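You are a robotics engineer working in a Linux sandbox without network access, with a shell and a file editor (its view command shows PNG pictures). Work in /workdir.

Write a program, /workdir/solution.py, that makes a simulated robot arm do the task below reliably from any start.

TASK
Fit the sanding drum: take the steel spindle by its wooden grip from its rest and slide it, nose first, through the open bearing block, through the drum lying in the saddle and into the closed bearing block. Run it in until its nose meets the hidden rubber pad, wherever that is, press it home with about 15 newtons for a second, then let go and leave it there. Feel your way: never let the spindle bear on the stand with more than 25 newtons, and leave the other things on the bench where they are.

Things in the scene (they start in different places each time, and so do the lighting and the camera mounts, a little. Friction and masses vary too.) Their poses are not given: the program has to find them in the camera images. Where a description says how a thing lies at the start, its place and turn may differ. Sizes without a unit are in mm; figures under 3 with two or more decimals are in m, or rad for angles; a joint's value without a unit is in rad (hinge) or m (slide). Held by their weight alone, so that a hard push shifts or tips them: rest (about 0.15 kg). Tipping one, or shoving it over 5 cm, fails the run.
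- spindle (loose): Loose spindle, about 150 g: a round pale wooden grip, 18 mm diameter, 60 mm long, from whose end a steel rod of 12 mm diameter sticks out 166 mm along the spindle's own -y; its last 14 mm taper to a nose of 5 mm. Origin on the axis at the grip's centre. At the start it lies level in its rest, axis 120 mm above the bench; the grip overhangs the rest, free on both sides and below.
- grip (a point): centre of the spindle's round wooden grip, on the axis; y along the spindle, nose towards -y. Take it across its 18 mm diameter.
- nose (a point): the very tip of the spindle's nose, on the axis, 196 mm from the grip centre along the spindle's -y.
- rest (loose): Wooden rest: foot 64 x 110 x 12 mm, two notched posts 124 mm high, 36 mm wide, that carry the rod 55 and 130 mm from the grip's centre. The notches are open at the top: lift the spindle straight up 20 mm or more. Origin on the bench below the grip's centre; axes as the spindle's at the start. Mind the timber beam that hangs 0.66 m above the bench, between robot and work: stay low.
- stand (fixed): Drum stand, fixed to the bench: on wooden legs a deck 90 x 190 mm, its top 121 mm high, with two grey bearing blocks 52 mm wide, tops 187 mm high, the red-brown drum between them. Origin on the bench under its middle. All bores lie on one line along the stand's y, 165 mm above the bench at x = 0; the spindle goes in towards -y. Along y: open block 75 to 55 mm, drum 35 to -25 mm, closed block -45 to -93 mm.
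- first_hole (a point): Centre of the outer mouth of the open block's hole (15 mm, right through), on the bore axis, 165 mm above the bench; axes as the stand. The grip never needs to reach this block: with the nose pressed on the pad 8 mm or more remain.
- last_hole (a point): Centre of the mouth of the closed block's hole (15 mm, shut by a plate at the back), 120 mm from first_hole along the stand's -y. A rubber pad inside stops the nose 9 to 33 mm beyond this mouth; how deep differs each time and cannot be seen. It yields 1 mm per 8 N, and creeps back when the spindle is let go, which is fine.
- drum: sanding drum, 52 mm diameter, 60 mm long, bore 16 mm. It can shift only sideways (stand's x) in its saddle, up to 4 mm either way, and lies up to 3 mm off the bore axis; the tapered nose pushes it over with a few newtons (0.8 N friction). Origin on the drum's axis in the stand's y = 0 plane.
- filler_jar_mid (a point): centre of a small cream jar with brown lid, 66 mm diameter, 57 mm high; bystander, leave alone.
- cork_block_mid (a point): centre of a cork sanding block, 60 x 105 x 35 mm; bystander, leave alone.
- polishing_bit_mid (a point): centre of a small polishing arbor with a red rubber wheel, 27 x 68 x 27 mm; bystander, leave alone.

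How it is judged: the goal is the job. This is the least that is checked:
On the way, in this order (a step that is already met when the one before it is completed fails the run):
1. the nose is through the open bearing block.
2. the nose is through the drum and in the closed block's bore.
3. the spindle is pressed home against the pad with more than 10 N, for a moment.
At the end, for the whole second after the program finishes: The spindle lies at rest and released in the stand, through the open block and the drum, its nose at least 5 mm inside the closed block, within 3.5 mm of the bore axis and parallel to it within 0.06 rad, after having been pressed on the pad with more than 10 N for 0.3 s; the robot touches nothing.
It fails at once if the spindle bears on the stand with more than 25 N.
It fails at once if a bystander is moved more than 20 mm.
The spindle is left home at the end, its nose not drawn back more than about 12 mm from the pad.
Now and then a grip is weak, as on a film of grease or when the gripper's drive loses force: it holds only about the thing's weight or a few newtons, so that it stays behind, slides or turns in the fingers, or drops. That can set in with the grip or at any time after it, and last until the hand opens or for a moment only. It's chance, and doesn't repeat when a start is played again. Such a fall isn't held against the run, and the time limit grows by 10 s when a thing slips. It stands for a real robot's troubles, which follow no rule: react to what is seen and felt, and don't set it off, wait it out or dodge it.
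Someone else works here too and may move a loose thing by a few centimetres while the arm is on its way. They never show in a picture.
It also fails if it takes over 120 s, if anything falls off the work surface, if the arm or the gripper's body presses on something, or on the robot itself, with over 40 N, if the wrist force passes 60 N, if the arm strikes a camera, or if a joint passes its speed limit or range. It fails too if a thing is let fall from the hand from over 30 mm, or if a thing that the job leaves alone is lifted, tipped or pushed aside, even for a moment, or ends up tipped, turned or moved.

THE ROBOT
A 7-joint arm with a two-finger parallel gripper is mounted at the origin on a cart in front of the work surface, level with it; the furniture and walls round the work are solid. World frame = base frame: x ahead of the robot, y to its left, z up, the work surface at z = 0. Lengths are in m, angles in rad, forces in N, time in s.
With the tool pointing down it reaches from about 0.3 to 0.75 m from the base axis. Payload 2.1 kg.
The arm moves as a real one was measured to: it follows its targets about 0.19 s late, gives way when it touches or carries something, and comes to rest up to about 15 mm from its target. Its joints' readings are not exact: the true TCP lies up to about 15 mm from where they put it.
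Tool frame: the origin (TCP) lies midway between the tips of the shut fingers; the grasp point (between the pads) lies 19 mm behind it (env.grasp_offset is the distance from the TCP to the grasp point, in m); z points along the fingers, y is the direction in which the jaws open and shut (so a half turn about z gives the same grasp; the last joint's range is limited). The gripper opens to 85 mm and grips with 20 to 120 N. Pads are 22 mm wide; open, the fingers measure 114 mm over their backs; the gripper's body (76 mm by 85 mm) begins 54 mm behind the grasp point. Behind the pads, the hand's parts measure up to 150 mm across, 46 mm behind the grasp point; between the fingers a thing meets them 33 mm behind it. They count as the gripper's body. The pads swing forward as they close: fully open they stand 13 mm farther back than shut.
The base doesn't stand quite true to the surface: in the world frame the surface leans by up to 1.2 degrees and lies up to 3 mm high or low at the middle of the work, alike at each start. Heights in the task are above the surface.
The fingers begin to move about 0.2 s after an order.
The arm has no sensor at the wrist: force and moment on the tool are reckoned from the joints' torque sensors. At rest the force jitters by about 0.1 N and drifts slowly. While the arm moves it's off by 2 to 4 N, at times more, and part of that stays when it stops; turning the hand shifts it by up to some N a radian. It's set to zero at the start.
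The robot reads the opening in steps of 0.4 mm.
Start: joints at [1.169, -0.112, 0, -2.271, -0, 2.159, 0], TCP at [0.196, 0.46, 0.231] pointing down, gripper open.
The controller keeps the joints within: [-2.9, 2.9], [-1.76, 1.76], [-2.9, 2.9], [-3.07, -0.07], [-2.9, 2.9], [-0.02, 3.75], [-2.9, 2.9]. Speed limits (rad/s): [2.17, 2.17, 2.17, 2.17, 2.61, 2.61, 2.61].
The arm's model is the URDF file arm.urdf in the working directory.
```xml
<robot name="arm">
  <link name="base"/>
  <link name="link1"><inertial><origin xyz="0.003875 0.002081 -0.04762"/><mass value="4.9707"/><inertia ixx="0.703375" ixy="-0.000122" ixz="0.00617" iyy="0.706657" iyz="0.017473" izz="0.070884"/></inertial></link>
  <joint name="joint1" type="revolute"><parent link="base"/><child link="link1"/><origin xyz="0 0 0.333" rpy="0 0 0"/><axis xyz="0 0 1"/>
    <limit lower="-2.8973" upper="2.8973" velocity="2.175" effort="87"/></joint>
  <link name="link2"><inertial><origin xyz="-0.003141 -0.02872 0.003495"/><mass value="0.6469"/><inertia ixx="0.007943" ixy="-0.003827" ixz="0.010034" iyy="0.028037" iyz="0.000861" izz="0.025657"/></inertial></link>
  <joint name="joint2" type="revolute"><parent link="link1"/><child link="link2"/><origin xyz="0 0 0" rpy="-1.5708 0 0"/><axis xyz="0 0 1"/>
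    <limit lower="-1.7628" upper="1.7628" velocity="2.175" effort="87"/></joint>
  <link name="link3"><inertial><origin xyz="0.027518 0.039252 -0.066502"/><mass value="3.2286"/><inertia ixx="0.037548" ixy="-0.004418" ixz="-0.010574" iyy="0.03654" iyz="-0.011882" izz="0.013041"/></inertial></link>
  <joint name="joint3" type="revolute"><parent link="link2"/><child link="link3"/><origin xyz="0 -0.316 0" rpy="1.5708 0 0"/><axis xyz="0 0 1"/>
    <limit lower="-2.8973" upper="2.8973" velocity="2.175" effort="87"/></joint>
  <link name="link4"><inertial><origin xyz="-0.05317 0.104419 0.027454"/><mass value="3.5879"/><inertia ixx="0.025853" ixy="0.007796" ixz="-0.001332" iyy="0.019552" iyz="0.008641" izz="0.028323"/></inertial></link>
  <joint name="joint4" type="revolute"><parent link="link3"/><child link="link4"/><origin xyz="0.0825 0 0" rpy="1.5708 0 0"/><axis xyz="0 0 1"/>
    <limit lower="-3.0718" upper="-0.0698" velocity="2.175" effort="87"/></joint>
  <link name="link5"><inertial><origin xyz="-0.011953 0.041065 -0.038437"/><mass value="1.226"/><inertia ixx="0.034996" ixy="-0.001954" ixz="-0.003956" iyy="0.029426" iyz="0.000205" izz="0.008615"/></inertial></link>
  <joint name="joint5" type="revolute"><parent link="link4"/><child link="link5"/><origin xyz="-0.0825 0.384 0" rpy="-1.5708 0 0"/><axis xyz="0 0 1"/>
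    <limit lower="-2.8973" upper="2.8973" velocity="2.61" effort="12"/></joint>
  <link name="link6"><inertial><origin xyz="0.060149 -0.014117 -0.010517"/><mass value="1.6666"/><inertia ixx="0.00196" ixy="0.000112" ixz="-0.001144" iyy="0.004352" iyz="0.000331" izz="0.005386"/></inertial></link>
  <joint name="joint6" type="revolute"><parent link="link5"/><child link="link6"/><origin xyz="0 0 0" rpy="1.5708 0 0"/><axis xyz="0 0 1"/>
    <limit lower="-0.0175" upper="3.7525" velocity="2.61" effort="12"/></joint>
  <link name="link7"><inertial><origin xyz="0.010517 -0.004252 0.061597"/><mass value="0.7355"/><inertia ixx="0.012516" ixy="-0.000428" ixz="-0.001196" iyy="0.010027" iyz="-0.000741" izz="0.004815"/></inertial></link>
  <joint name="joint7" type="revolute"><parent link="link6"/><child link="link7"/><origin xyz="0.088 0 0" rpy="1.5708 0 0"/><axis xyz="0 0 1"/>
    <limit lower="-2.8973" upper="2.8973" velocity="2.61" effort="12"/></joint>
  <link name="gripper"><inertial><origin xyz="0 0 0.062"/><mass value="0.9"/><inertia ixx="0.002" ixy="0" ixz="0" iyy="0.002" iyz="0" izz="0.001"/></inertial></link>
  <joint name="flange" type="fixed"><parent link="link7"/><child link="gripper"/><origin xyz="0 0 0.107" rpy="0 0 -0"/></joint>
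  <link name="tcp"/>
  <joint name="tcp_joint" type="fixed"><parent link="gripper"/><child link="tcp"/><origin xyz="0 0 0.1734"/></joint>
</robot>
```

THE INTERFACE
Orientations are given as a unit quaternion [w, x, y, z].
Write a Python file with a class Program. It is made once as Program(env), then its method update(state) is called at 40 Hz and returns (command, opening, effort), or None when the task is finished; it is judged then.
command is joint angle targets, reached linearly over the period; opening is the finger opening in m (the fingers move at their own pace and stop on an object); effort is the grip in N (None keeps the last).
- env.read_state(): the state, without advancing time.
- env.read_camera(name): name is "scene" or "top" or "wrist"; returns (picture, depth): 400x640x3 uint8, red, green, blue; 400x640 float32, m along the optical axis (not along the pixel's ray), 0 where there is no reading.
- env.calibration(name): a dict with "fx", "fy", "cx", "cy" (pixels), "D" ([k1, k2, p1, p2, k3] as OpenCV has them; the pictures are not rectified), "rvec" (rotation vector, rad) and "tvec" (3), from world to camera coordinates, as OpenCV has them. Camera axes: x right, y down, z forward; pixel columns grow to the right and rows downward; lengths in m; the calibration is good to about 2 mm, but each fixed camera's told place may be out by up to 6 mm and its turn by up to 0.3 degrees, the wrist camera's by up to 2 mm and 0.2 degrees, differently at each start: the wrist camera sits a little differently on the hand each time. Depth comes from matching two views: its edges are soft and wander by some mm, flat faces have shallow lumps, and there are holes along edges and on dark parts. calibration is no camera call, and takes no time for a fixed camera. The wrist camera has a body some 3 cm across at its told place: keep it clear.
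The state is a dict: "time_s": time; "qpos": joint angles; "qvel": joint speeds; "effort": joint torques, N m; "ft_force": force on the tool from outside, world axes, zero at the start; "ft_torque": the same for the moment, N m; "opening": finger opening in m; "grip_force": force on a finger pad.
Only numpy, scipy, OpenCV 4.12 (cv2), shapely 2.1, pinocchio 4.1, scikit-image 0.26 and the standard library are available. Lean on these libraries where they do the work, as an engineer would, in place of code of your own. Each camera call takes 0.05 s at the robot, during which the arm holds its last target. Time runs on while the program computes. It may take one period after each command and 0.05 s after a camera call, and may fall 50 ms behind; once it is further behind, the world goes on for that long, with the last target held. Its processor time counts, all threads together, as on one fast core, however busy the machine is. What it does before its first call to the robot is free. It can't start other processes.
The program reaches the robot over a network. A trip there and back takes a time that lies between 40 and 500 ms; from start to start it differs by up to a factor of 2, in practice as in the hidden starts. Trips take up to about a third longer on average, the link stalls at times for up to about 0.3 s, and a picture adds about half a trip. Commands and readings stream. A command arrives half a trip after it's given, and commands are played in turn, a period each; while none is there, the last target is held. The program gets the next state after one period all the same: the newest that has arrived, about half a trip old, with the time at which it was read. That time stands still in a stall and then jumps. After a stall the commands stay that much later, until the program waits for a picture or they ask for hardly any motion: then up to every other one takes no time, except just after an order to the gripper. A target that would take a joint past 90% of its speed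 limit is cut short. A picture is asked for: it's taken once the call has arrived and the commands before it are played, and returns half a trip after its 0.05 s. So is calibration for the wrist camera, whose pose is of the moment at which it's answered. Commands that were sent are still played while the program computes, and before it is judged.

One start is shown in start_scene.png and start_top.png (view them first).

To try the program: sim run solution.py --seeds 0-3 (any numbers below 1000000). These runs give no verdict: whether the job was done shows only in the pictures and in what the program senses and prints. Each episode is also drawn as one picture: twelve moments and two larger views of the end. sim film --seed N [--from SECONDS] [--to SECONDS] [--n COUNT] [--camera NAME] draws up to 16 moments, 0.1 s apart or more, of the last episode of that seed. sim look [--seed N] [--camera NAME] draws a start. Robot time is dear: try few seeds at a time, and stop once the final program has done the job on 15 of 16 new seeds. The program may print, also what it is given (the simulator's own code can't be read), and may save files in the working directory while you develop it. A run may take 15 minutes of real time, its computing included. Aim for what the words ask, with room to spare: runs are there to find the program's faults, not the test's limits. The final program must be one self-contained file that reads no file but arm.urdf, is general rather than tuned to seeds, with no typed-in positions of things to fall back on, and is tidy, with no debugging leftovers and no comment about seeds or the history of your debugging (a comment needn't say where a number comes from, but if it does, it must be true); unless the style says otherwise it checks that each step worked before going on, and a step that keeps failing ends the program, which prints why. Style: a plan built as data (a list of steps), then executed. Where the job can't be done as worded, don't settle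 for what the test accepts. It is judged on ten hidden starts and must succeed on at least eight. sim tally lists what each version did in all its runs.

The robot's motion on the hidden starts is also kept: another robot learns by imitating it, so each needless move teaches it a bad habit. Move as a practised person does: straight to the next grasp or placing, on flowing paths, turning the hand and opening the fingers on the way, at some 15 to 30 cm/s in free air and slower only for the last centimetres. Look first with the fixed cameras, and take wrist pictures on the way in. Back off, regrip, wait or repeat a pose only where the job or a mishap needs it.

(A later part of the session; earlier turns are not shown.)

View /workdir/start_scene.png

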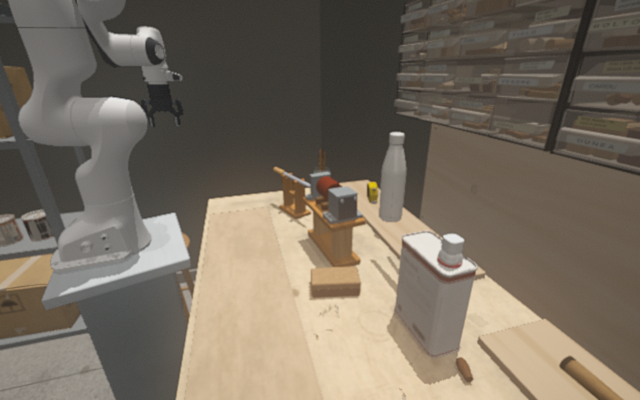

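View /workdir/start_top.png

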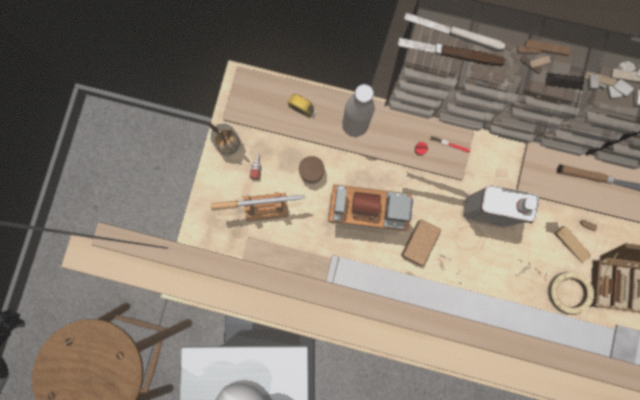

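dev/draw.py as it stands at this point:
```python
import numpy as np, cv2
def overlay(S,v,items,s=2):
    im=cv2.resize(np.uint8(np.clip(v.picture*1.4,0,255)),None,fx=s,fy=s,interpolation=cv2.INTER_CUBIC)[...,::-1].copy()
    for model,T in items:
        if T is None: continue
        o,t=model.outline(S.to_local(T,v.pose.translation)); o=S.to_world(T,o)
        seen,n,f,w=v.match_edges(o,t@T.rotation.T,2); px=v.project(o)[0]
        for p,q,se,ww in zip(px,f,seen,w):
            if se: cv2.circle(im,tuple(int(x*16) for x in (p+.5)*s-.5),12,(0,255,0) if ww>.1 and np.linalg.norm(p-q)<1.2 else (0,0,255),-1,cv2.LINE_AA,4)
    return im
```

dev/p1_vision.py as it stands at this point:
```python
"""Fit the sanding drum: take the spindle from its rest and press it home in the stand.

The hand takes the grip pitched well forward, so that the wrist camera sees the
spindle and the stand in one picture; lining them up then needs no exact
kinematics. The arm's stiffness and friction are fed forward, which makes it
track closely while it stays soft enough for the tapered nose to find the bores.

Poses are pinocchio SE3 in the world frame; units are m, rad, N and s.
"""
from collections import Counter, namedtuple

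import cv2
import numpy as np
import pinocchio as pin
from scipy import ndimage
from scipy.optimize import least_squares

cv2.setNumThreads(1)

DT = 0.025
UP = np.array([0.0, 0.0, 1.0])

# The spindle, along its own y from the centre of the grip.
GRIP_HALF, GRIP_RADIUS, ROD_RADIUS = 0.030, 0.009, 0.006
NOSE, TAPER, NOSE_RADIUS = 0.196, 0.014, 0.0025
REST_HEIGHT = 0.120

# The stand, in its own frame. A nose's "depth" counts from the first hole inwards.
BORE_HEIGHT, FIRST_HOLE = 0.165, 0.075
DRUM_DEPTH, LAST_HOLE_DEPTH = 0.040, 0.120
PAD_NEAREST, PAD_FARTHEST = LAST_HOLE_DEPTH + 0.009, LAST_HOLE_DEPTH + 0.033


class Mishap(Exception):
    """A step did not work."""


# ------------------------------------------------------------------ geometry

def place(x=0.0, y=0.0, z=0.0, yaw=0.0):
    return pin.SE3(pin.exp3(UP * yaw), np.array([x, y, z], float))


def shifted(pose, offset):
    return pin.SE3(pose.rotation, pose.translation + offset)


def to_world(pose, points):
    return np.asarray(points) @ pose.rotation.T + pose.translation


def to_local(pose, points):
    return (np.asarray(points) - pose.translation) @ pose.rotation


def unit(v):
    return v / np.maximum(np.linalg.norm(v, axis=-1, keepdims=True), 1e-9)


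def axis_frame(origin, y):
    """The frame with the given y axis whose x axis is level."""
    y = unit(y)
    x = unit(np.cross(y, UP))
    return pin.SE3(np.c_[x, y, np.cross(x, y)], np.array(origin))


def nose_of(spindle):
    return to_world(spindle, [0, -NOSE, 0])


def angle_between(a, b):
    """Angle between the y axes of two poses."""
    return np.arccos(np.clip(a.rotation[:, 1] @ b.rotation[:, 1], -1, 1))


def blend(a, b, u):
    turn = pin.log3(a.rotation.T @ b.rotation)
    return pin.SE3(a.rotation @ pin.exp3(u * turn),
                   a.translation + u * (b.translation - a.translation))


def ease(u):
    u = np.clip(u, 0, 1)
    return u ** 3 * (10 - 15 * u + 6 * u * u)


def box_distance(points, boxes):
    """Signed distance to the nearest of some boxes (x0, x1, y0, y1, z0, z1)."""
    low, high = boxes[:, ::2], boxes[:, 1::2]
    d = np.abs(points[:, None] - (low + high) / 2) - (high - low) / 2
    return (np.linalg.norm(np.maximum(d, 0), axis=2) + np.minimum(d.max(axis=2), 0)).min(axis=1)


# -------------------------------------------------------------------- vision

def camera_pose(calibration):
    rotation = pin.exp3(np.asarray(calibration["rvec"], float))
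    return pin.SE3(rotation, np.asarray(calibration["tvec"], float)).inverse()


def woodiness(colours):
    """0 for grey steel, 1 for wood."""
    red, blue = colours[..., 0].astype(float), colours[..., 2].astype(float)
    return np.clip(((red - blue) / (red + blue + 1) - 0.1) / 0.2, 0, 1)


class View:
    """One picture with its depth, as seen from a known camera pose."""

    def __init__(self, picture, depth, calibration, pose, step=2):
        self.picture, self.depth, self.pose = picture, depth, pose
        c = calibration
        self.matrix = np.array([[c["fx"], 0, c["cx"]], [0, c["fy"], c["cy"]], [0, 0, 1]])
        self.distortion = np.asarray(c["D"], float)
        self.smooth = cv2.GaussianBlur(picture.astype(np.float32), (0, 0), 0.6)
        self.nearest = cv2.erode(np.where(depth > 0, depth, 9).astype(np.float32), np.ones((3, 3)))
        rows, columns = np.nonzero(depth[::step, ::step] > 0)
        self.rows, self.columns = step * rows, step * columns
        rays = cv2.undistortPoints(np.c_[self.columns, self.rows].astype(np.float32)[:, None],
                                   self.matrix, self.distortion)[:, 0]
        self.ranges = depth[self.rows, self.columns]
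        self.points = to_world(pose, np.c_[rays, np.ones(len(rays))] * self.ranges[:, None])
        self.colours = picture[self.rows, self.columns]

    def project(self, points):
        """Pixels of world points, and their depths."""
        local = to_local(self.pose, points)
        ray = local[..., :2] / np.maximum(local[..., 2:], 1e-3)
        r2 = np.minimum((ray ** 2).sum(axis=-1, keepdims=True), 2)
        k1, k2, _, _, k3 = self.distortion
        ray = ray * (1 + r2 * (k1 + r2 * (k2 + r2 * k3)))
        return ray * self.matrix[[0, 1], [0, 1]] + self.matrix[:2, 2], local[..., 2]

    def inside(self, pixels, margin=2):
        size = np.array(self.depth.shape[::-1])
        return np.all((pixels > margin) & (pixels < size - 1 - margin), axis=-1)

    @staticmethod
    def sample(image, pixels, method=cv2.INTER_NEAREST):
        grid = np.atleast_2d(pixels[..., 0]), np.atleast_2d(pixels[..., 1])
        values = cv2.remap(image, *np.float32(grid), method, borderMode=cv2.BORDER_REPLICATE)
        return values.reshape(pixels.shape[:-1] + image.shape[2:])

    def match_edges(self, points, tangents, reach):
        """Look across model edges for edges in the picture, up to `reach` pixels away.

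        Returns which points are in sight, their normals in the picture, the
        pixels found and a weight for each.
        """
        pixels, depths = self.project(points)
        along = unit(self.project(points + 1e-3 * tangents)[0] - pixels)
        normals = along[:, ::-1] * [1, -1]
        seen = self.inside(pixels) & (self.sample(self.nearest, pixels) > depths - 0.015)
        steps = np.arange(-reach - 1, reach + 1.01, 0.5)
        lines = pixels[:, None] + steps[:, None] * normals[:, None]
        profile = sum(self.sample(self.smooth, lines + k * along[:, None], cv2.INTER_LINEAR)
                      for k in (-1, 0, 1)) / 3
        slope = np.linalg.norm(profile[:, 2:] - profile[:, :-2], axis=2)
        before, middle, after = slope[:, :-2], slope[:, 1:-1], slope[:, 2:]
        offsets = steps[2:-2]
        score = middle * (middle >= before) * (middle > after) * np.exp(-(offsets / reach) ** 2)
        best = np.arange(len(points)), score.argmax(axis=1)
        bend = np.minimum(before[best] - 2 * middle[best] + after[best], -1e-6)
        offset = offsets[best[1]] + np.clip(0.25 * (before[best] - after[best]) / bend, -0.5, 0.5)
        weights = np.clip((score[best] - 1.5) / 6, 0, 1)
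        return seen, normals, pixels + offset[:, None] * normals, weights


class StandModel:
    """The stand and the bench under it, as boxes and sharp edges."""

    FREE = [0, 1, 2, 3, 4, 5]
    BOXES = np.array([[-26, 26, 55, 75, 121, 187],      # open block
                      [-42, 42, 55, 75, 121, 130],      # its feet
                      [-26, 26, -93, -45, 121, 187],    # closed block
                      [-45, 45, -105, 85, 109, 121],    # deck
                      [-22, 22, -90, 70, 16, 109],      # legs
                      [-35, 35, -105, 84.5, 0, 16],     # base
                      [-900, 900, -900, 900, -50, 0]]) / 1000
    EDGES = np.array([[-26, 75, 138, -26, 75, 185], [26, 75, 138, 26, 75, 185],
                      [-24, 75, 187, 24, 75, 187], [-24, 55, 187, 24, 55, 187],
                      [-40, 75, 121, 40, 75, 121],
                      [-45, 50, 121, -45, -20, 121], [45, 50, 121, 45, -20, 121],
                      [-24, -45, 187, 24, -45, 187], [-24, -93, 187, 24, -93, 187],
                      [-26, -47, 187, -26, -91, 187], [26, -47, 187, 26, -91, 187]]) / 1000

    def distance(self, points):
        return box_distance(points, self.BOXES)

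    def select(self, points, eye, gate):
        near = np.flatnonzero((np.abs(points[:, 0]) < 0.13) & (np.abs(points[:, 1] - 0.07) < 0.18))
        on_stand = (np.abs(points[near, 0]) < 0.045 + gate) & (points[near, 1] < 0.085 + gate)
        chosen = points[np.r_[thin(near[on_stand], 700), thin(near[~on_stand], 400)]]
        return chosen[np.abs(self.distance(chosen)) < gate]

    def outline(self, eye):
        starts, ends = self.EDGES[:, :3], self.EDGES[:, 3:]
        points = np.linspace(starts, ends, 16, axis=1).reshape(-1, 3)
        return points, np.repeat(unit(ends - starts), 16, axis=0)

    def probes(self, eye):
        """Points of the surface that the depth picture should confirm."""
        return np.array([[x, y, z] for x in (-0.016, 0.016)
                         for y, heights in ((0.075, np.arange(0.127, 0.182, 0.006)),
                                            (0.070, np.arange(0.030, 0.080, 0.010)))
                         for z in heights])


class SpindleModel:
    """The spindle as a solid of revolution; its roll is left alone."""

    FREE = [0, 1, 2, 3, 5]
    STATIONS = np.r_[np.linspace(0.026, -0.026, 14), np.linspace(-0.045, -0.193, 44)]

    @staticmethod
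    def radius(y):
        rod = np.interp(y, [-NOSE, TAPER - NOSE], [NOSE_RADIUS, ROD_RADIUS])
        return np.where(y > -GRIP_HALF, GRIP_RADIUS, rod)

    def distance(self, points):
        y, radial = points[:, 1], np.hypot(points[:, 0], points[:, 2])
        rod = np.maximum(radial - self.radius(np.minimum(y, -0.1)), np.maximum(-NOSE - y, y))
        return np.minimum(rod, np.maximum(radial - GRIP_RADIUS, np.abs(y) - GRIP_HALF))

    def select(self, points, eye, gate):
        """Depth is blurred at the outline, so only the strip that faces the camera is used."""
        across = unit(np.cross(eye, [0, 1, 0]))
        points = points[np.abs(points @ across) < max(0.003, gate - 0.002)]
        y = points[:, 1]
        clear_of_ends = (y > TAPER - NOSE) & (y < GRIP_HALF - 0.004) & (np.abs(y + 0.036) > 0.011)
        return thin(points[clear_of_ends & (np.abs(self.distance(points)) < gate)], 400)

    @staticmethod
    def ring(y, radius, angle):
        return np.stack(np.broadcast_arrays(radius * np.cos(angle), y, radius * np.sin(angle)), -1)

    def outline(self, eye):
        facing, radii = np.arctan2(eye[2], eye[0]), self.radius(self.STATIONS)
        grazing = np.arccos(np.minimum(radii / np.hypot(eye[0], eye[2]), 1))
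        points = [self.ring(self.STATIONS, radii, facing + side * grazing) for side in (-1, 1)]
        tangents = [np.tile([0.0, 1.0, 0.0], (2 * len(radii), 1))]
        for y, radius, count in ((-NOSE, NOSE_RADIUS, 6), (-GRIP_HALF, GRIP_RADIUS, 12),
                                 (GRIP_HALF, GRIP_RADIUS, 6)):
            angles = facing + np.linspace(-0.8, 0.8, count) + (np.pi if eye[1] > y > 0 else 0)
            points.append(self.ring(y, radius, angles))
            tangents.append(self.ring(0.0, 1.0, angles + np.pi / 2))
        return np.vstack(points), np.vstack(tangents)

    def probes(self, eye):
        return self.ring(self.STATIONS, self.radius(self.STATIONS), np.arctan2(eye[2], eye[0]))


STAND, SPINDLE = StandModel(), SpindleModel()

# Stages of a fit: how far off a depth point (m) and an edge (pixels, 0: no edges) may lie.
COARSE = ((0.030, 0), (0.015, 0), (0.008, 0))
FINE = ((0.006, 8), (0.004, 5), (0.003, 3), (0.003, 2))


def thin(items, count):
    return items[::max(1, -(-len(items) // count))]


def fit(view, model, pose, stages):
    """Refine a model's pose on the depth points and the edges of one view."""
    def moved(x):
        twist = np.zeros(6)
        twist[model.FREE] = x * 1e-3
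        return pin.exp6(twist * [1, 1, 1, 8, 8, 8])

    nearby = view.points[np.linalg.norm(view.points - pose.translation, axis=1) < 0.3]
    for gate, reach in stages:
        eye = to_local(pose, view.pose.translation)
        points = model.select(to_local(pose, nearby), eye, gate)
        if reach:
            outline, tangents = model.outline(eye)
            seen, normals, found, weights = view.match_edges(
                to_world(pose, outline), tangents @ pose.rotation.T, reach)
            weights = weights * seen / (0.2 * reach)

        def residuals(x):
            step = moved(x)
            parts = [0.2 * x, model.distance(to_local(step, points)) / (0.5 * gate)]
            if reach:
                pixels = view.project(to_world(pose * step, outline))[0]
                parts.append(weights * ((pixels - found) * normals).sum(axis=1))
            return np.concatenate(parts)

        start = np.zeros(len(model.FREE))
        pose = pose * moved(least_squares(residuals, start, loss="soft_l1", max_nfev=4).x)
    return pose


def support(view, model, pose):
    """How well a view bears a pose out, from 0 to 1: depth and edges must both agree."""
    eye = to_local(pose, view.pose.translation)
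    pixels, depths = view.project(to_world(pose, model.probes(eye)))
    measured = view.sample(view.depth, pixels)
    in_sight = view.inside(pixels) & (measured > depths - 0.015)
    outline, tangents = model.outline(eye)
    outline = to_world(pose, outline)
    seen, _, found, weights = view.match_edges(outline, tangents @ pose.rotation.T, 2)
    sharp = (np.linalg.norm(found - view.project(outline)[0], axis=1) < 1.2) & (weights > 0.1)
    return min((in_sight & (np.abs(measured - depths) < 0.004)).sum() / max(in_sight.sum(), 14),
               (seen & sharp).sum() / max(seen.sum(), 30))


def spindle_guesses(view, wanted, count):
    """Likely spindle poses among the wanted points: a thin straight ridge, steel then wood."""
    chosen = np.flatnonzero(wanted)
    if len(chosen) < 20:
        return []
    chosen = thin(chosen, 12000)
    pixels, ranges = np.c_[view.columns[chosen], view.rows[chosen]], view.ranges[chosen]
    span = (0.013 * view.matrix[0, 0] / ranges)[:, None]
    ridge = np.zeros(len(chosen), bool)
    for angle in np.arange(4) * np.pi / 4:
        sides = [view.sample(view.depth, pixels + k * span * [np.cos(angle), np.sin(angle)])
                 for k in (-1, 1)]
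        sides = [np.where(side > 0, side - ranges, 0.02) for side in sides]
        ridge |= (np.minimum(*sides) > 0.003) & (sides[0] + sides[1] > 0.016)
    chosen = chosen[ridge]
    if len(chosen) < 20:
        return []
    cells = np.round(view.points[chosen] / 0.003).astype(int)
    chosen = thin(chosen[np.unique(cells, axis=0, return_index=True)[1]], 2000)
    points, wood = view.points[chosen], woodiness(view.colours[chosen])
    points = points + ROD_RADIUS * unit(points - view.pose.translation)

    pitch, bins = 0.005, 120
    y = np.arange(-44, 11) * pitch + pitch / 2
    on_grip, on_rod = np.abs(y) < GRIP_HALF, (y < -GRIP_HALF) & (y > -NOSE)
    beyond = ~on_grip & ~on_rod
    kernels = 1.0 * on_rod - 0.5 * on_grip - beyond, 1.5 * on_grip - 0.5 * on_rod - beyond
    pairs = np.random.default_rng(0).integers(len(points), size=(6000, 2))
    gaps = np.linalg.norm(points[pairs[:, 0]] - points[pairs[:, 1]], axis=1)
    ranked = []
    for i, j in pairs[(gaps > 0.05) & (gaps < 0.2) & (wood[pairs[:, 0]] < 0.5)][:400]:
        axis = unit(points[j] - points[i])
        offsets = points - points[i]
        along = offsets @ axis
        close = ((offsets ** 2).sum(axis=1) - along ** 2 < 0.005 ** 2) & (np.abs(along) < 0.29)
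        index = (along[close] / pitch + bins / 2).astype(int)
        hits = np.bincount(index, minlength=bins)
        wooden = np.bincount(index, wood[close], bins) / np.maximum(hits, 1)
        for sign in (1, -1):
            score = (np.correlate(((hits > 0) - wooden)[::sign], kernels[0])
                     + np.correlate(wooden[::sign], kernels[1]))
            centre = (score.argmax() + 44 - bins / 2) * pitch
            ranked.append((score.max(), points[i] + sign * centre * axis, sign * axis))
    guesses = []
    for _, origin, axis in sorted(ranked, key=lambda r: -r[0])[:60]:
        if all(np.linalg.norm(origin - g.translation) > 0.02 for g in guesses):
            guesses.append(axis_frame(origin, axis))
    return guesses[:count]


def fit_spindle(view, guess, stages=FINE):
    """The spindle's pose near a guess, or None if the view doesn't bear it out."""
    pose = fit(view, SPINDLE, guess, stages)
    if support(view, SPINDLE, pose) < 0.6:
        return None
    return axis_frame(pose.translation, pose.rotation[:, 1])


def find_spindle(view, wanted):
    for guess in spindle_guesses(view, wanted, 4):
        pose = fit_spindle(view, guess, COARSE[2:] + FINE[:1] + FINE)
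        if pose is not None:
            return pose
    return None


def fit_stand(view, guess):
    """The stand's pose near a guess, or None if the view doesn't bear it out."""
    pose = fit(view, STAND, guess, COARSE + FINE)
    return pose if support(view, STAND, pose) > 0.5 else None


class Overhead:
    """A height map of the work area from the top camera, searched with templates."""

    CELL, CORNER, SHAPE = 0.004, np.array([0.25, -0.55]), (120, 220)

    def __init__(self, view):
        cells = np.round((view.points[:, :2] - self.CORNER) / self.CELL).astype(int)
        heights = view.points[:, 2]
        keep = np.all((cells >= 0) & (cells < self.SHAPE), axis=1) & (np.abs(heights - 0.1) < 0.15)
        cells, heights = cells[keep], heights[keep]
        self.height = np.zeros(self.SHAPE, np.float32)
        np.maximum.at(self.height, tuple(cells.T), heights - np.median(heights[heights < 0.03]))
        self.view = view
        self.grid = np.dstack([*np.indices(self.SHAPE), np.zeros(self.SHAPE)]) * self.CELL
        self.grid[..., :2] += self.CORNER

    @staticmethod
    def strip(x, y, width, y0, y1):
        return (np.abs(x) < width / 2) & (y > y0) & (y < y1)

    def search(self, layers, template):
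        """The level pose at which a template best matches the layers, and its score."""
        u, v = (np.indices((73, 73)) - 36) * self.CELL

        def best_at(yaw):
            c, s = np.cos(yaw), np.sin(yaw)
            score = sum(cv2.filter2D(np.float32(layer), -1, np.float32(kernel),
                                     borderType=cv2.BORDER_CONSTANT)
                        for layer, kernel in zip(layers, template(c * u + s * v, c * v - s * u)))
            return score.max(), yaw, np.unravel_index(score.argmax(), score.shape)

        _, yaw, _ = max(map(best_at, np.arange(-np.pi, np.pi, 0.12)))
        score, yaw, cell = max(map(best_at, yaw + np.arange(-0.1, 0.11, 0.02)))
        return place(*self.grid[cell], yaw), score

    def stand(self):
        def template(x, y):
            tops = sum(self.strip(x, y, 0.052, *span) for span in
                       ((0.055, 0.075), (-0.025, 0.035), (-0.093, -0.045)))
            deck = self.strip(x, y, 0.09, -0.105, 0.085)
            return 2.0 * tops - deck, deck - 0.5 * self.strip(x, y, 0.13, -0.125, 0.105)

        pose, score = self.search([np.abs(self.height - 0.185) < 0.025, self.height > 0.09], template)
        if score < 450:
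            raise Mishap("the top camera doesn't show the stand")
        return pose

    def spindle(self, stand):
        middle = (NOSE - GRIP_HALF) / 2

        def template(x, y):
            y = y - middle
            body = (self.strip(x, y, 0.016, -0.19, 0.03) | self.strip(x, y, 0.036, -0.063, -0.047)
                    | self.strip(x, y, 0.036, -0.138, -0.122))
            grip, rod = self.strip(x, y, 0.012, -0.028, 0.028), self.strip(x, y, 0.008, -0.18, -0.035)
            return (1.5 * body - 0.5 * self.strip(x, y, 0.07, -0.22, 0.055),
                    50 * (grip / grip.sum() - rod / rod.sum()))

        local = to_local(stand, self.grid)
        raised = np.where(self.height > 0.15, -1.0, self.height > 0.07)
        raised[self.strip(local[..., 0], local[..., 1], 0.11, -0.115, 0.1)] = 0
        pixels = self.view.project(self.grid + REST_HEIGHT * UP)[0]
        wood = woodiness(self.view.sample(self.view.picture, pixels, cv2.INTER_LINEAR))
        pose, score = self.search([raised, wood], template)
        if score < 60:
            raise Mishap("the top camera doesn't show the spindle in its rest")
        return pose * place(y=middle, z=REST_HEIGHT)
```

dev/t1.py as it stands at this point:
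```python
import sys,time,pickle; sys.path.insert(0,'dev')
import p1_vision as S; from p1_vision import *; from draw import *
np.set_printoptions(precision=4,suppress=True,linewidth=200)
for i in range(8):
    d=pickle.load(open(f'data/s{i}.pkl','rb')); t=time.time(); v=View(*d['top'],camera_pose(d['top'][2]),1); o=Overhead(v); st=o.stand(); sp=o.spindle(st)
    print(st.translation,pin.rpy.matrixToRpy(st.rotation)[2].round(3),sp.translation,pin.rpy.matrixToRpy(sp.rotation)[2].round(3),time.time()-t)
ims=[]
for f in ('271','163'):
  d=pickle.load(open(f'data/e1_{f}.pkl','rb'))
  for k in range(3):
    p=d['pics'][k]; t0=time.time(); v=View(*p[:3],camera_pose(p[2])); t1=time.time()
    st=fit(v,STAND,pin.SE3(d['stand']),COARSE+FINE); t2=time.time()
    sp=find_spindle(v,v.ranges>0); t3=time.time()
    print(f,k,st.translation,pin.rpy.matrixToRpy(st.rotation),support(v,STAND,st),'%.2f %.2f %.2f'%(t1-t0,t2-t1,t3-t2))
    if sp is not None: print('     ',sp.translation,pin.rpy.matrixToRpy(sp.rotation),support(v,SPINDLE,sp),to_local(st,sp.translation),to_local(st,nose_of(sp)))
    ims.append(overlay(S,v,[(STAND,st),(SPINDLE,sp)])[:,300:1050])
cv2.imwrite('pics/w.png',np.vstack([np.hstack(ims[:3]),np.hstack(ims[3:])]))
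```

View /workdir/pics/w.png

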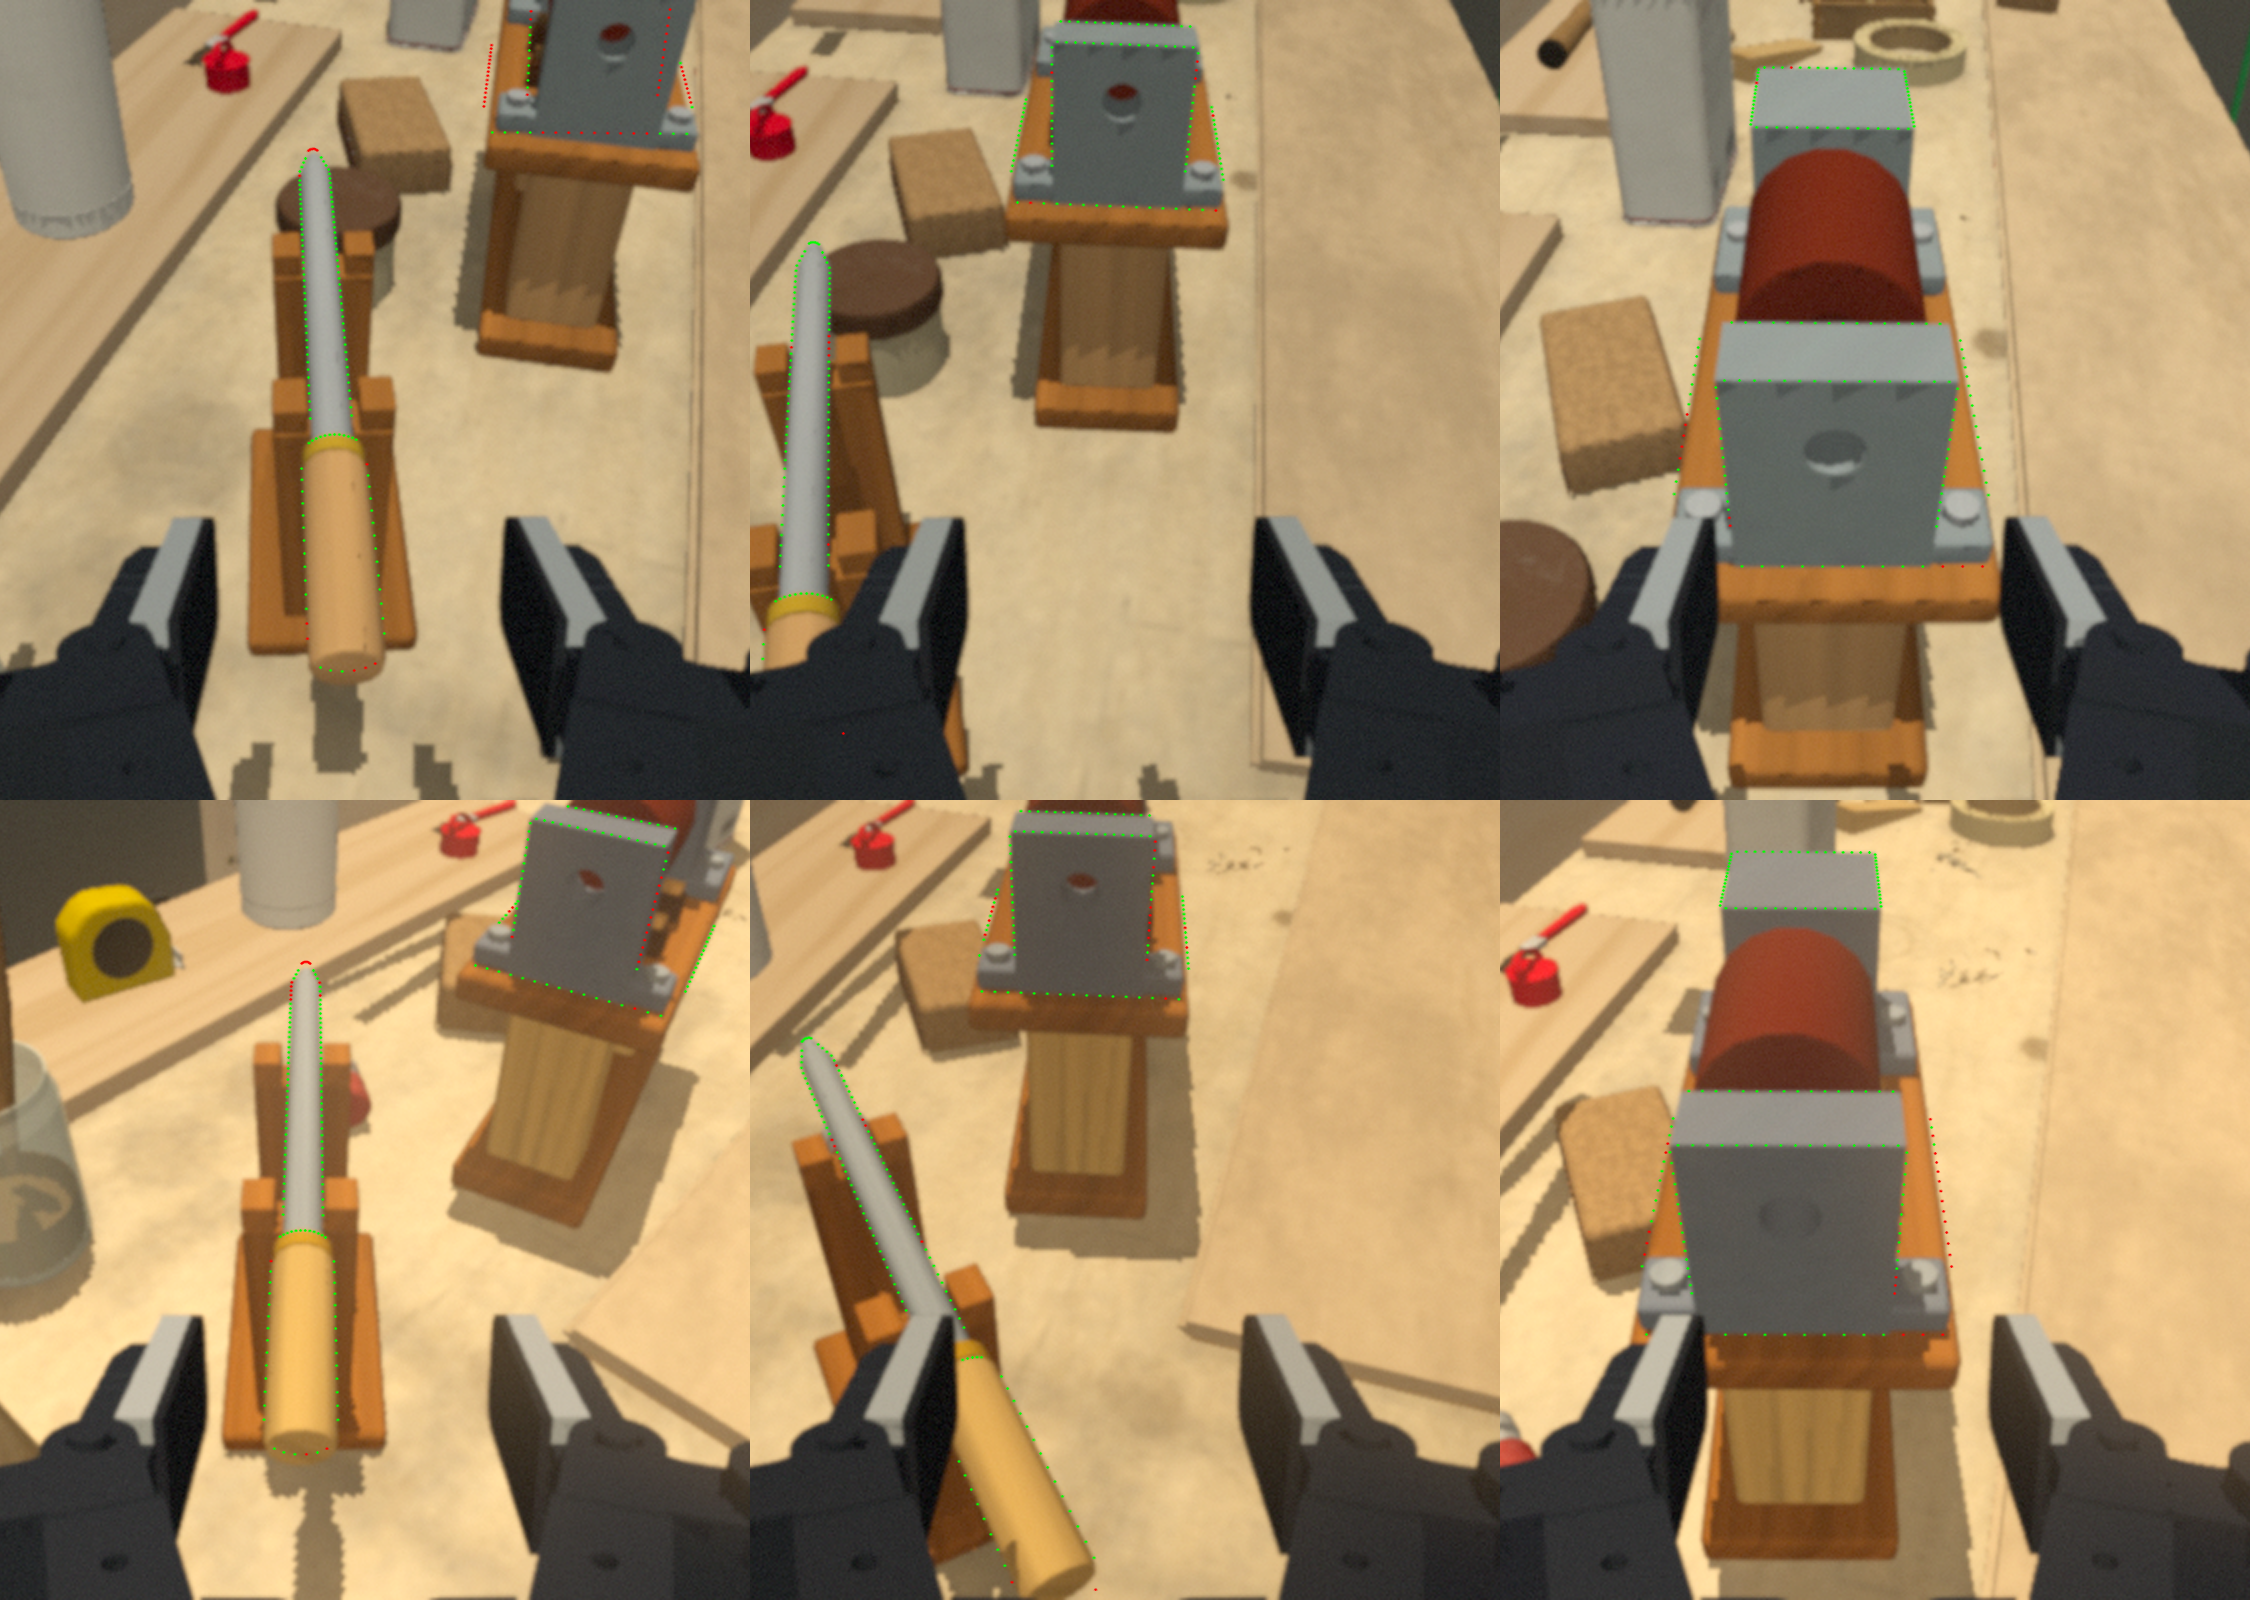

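```bash
cd /workdir; python - <<'E'
s=open('dev/p1_vision.py').read()
a=s.index("# Stages of a fit"); b=s.index("def support(")
s=s[:a]+'''# Stages of a fit: how far off a depth point (m) and an edge (pixels, 0: no edges) may lie.
COARSE = ((0.030, 0), (0.030, 0), (0.020, 0), (0.020, 0), (0.012, 0), (0.012, 0), (0.008, 0))
FINE = ((0.006, 8), (0.005, 6), (0.004, 4), (0.003, 3), (0.003, 2))


def thin(items, count):
    return items[::max(1, -(-len(items) // count))]


def fit(view, model, pose, stages):
    """Refine a model's pose on the depth points and edges of a view (robust Gauss-Newton)."""
    def rows(points, gradients):
        return np.c_[gradients, np.cross(points, gradients)]

    nudges = 1e-4 * np.eye(3)
    damping = np.diag([200.0] * 3 + [40.0] * 3) ** 2
    nearby = view.points[np.linalg.norm(view.points - pose.translation, axis=1) < 0.3]
    for gate, reach in stages:
        eye = to_local(pose, view.pose.translation)
        points = model.select(to_local(pose, nearby), eye, gate)
        gaps = model.distance(points)
        slopes = np.stack([model.distance(points + d) - gaps for d in nudges], 1) / 1e-4
        jacobian, errors = rows(points, slopes) / (0.5 * gate), gaps / (0.5 * gate)
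        if reach:
            outline, tangents = model.outline(eye)
            seen, normals, found, weights = view.match_edges(
                to_world(pose, outline), tangents @ pose.rotation.T, reach)
            weights = weights * seen / (0.2 * reach)
            gaps, *nudged = [((found - view.project(to_world(pose, outline + d))[0]) * normals).sum(1)
                             for d in (0, *nudges)]
            slopes = (gaps - np.array(nudged)).T / 1e-4
            jacobian = np.vstack([jacobian, rows(outline, slopes) * weights[:, None]])
            errors = np.r_[errors, gaps * weights]
        free = model.FREE if reach else model.FREE_AT_FIRST
        jacobian, twist = jacobian[:, free], np.zeros(6)
        for _ in range(6):
            trusted = jacobian.T / (1 + (errors - jacobian @ twist[free]) ** 2)
            twist[free] = np.linalg.solve(trusted @ jacobian + damping[np.ix_(free, free)],
                                          trusted @ errors)
        pose = pose * pin.exp6(twist)
    return pose


'''+s[b:]
s=s.replace("slopes = (gaps - np.array(nudged)).T / 1e-4","slopes = (gaps - np.array(nudged)).T / 1e-4")
s=s.replace("    FREE = [0, 1, 2, 3, 4, 5]\n","    FREE, FREE_AT_FIRST = [0, 1, 2, 3, 4, 5], [0, 1, 2, 5]\n").replace("    FREE = [0, 1, 2, 3, 5]\n","    FREE = FREE_AT_FIRST = [0, 1, 2, 3, 5]\n")
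s=s.replace("from scipy.optimize import least_squares\n","")
s=s.replace("(-GRIP_HALF, GRIP_RADIUS, 12)","(-FERRULE, FERRULE_RADIUS, 12)").replace("REST_HEIGHT = 0.120","FERRULE, FERRULE_RADIUS = 0.034, 0.0085\nREST_HEIGHT = 0.120")
s=s.replace("COARSE[2:] + FINE[:1] + FINE","COARSE[-1:] + FINE[:1] + FINE")
open('dev/p1_vision.py','w').write(s)
E
OMP_NUM_THREADS=1 python dev/t1.py | tail -10
cat > dev/t2.py <<'E'
import sys,time,pickle; sys.path.insert(0,'dev')
import p1_vision as S; from p1_vision import *; from draw import *
ims=[]
for f,k in (('271',0),('163',0),('271',1),('163',1)):
    d=pickle.load(open(f'data/e1_{f}.pkl','rb')); p=d['pics'][k]; v=View(*p[:3],camera_pose(p[2])); sp=find_spindle(v,v.ranges>0)
    im=overlay(S,v,[(SPINDLE,sp)],8); col=[]
    for y in (-.19,-.03,.03):
        u=(v.project(to_world(sp,[0,y,0.004]))[0]*8).astype(int); u=np.clip(u,200,[4900,2999]); col.append(im[u[1]-200:u[1]+200,u[0]-200:u[0]+200])
    ims.append(np.vstack(col))
cv2.imwrite('pics/w.png',np.hstack(ims))
E
python dev/t2.py
```

View /workdir/pics/w.png

```text
271 0 [ 0.4557 -0.2676  0.002 ] [ 0.0137 -0.0226 -0.1367] 0.9577464788732394 0.02 0.11 0.12
      [0.5596 0.0192 0.126 ] [0.0071 0.     0.1059] 0.9310344827586207 [0.0666 0.2999 0.1185] [0.1136 0.1096 0.1186]
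271 1 [ 0.455  -0.2676  0.0029] [ 0.0081 -0.0216 -0.1425] 0.875 0.02 0.12 0.11
      [0.561  0.009  0.1259] [0.0041 0.     0.1064] 0.7053571428571429 [0.0683 0.2898 0.1192] [0.1166 0.0998 0.1189]
271 2 [ 0.4525 -0.2685  0.0026] [ 0.0058 -0.0156 -0.1339] 0.8728323699421965 0.02 0.10 0.25
163 0 [ 0.4856 -0.1608  0.0031] [ 0.0175 -0.0186 -0.0029] 0.82 0.02 0.10 0.11
      [0.4903 0.121  0.1274] [0.0098 0.     0.5091] 0.9298245614035088 [0.0062 0.284  0.1192] [0.1021 0.1131 0.1185]
163 1 [ 0.4881 -0.1641  0.0049] [ 0.0138 -0.022   0.0093] 0.8125 0.02 0.10 0.12
      [0.4916 0.1179 0.1277] [0.0025 0.     0.5062] 0.925 [0.0088 0.2837 0.1188] [0.1021 0.1114 0.1186]
163 2 [ 0.4851 -0.1668  0.0046] [ 0.0101 -0.0151  0.0003] 0.8554913294797688 0.02 0.09 0.22
```

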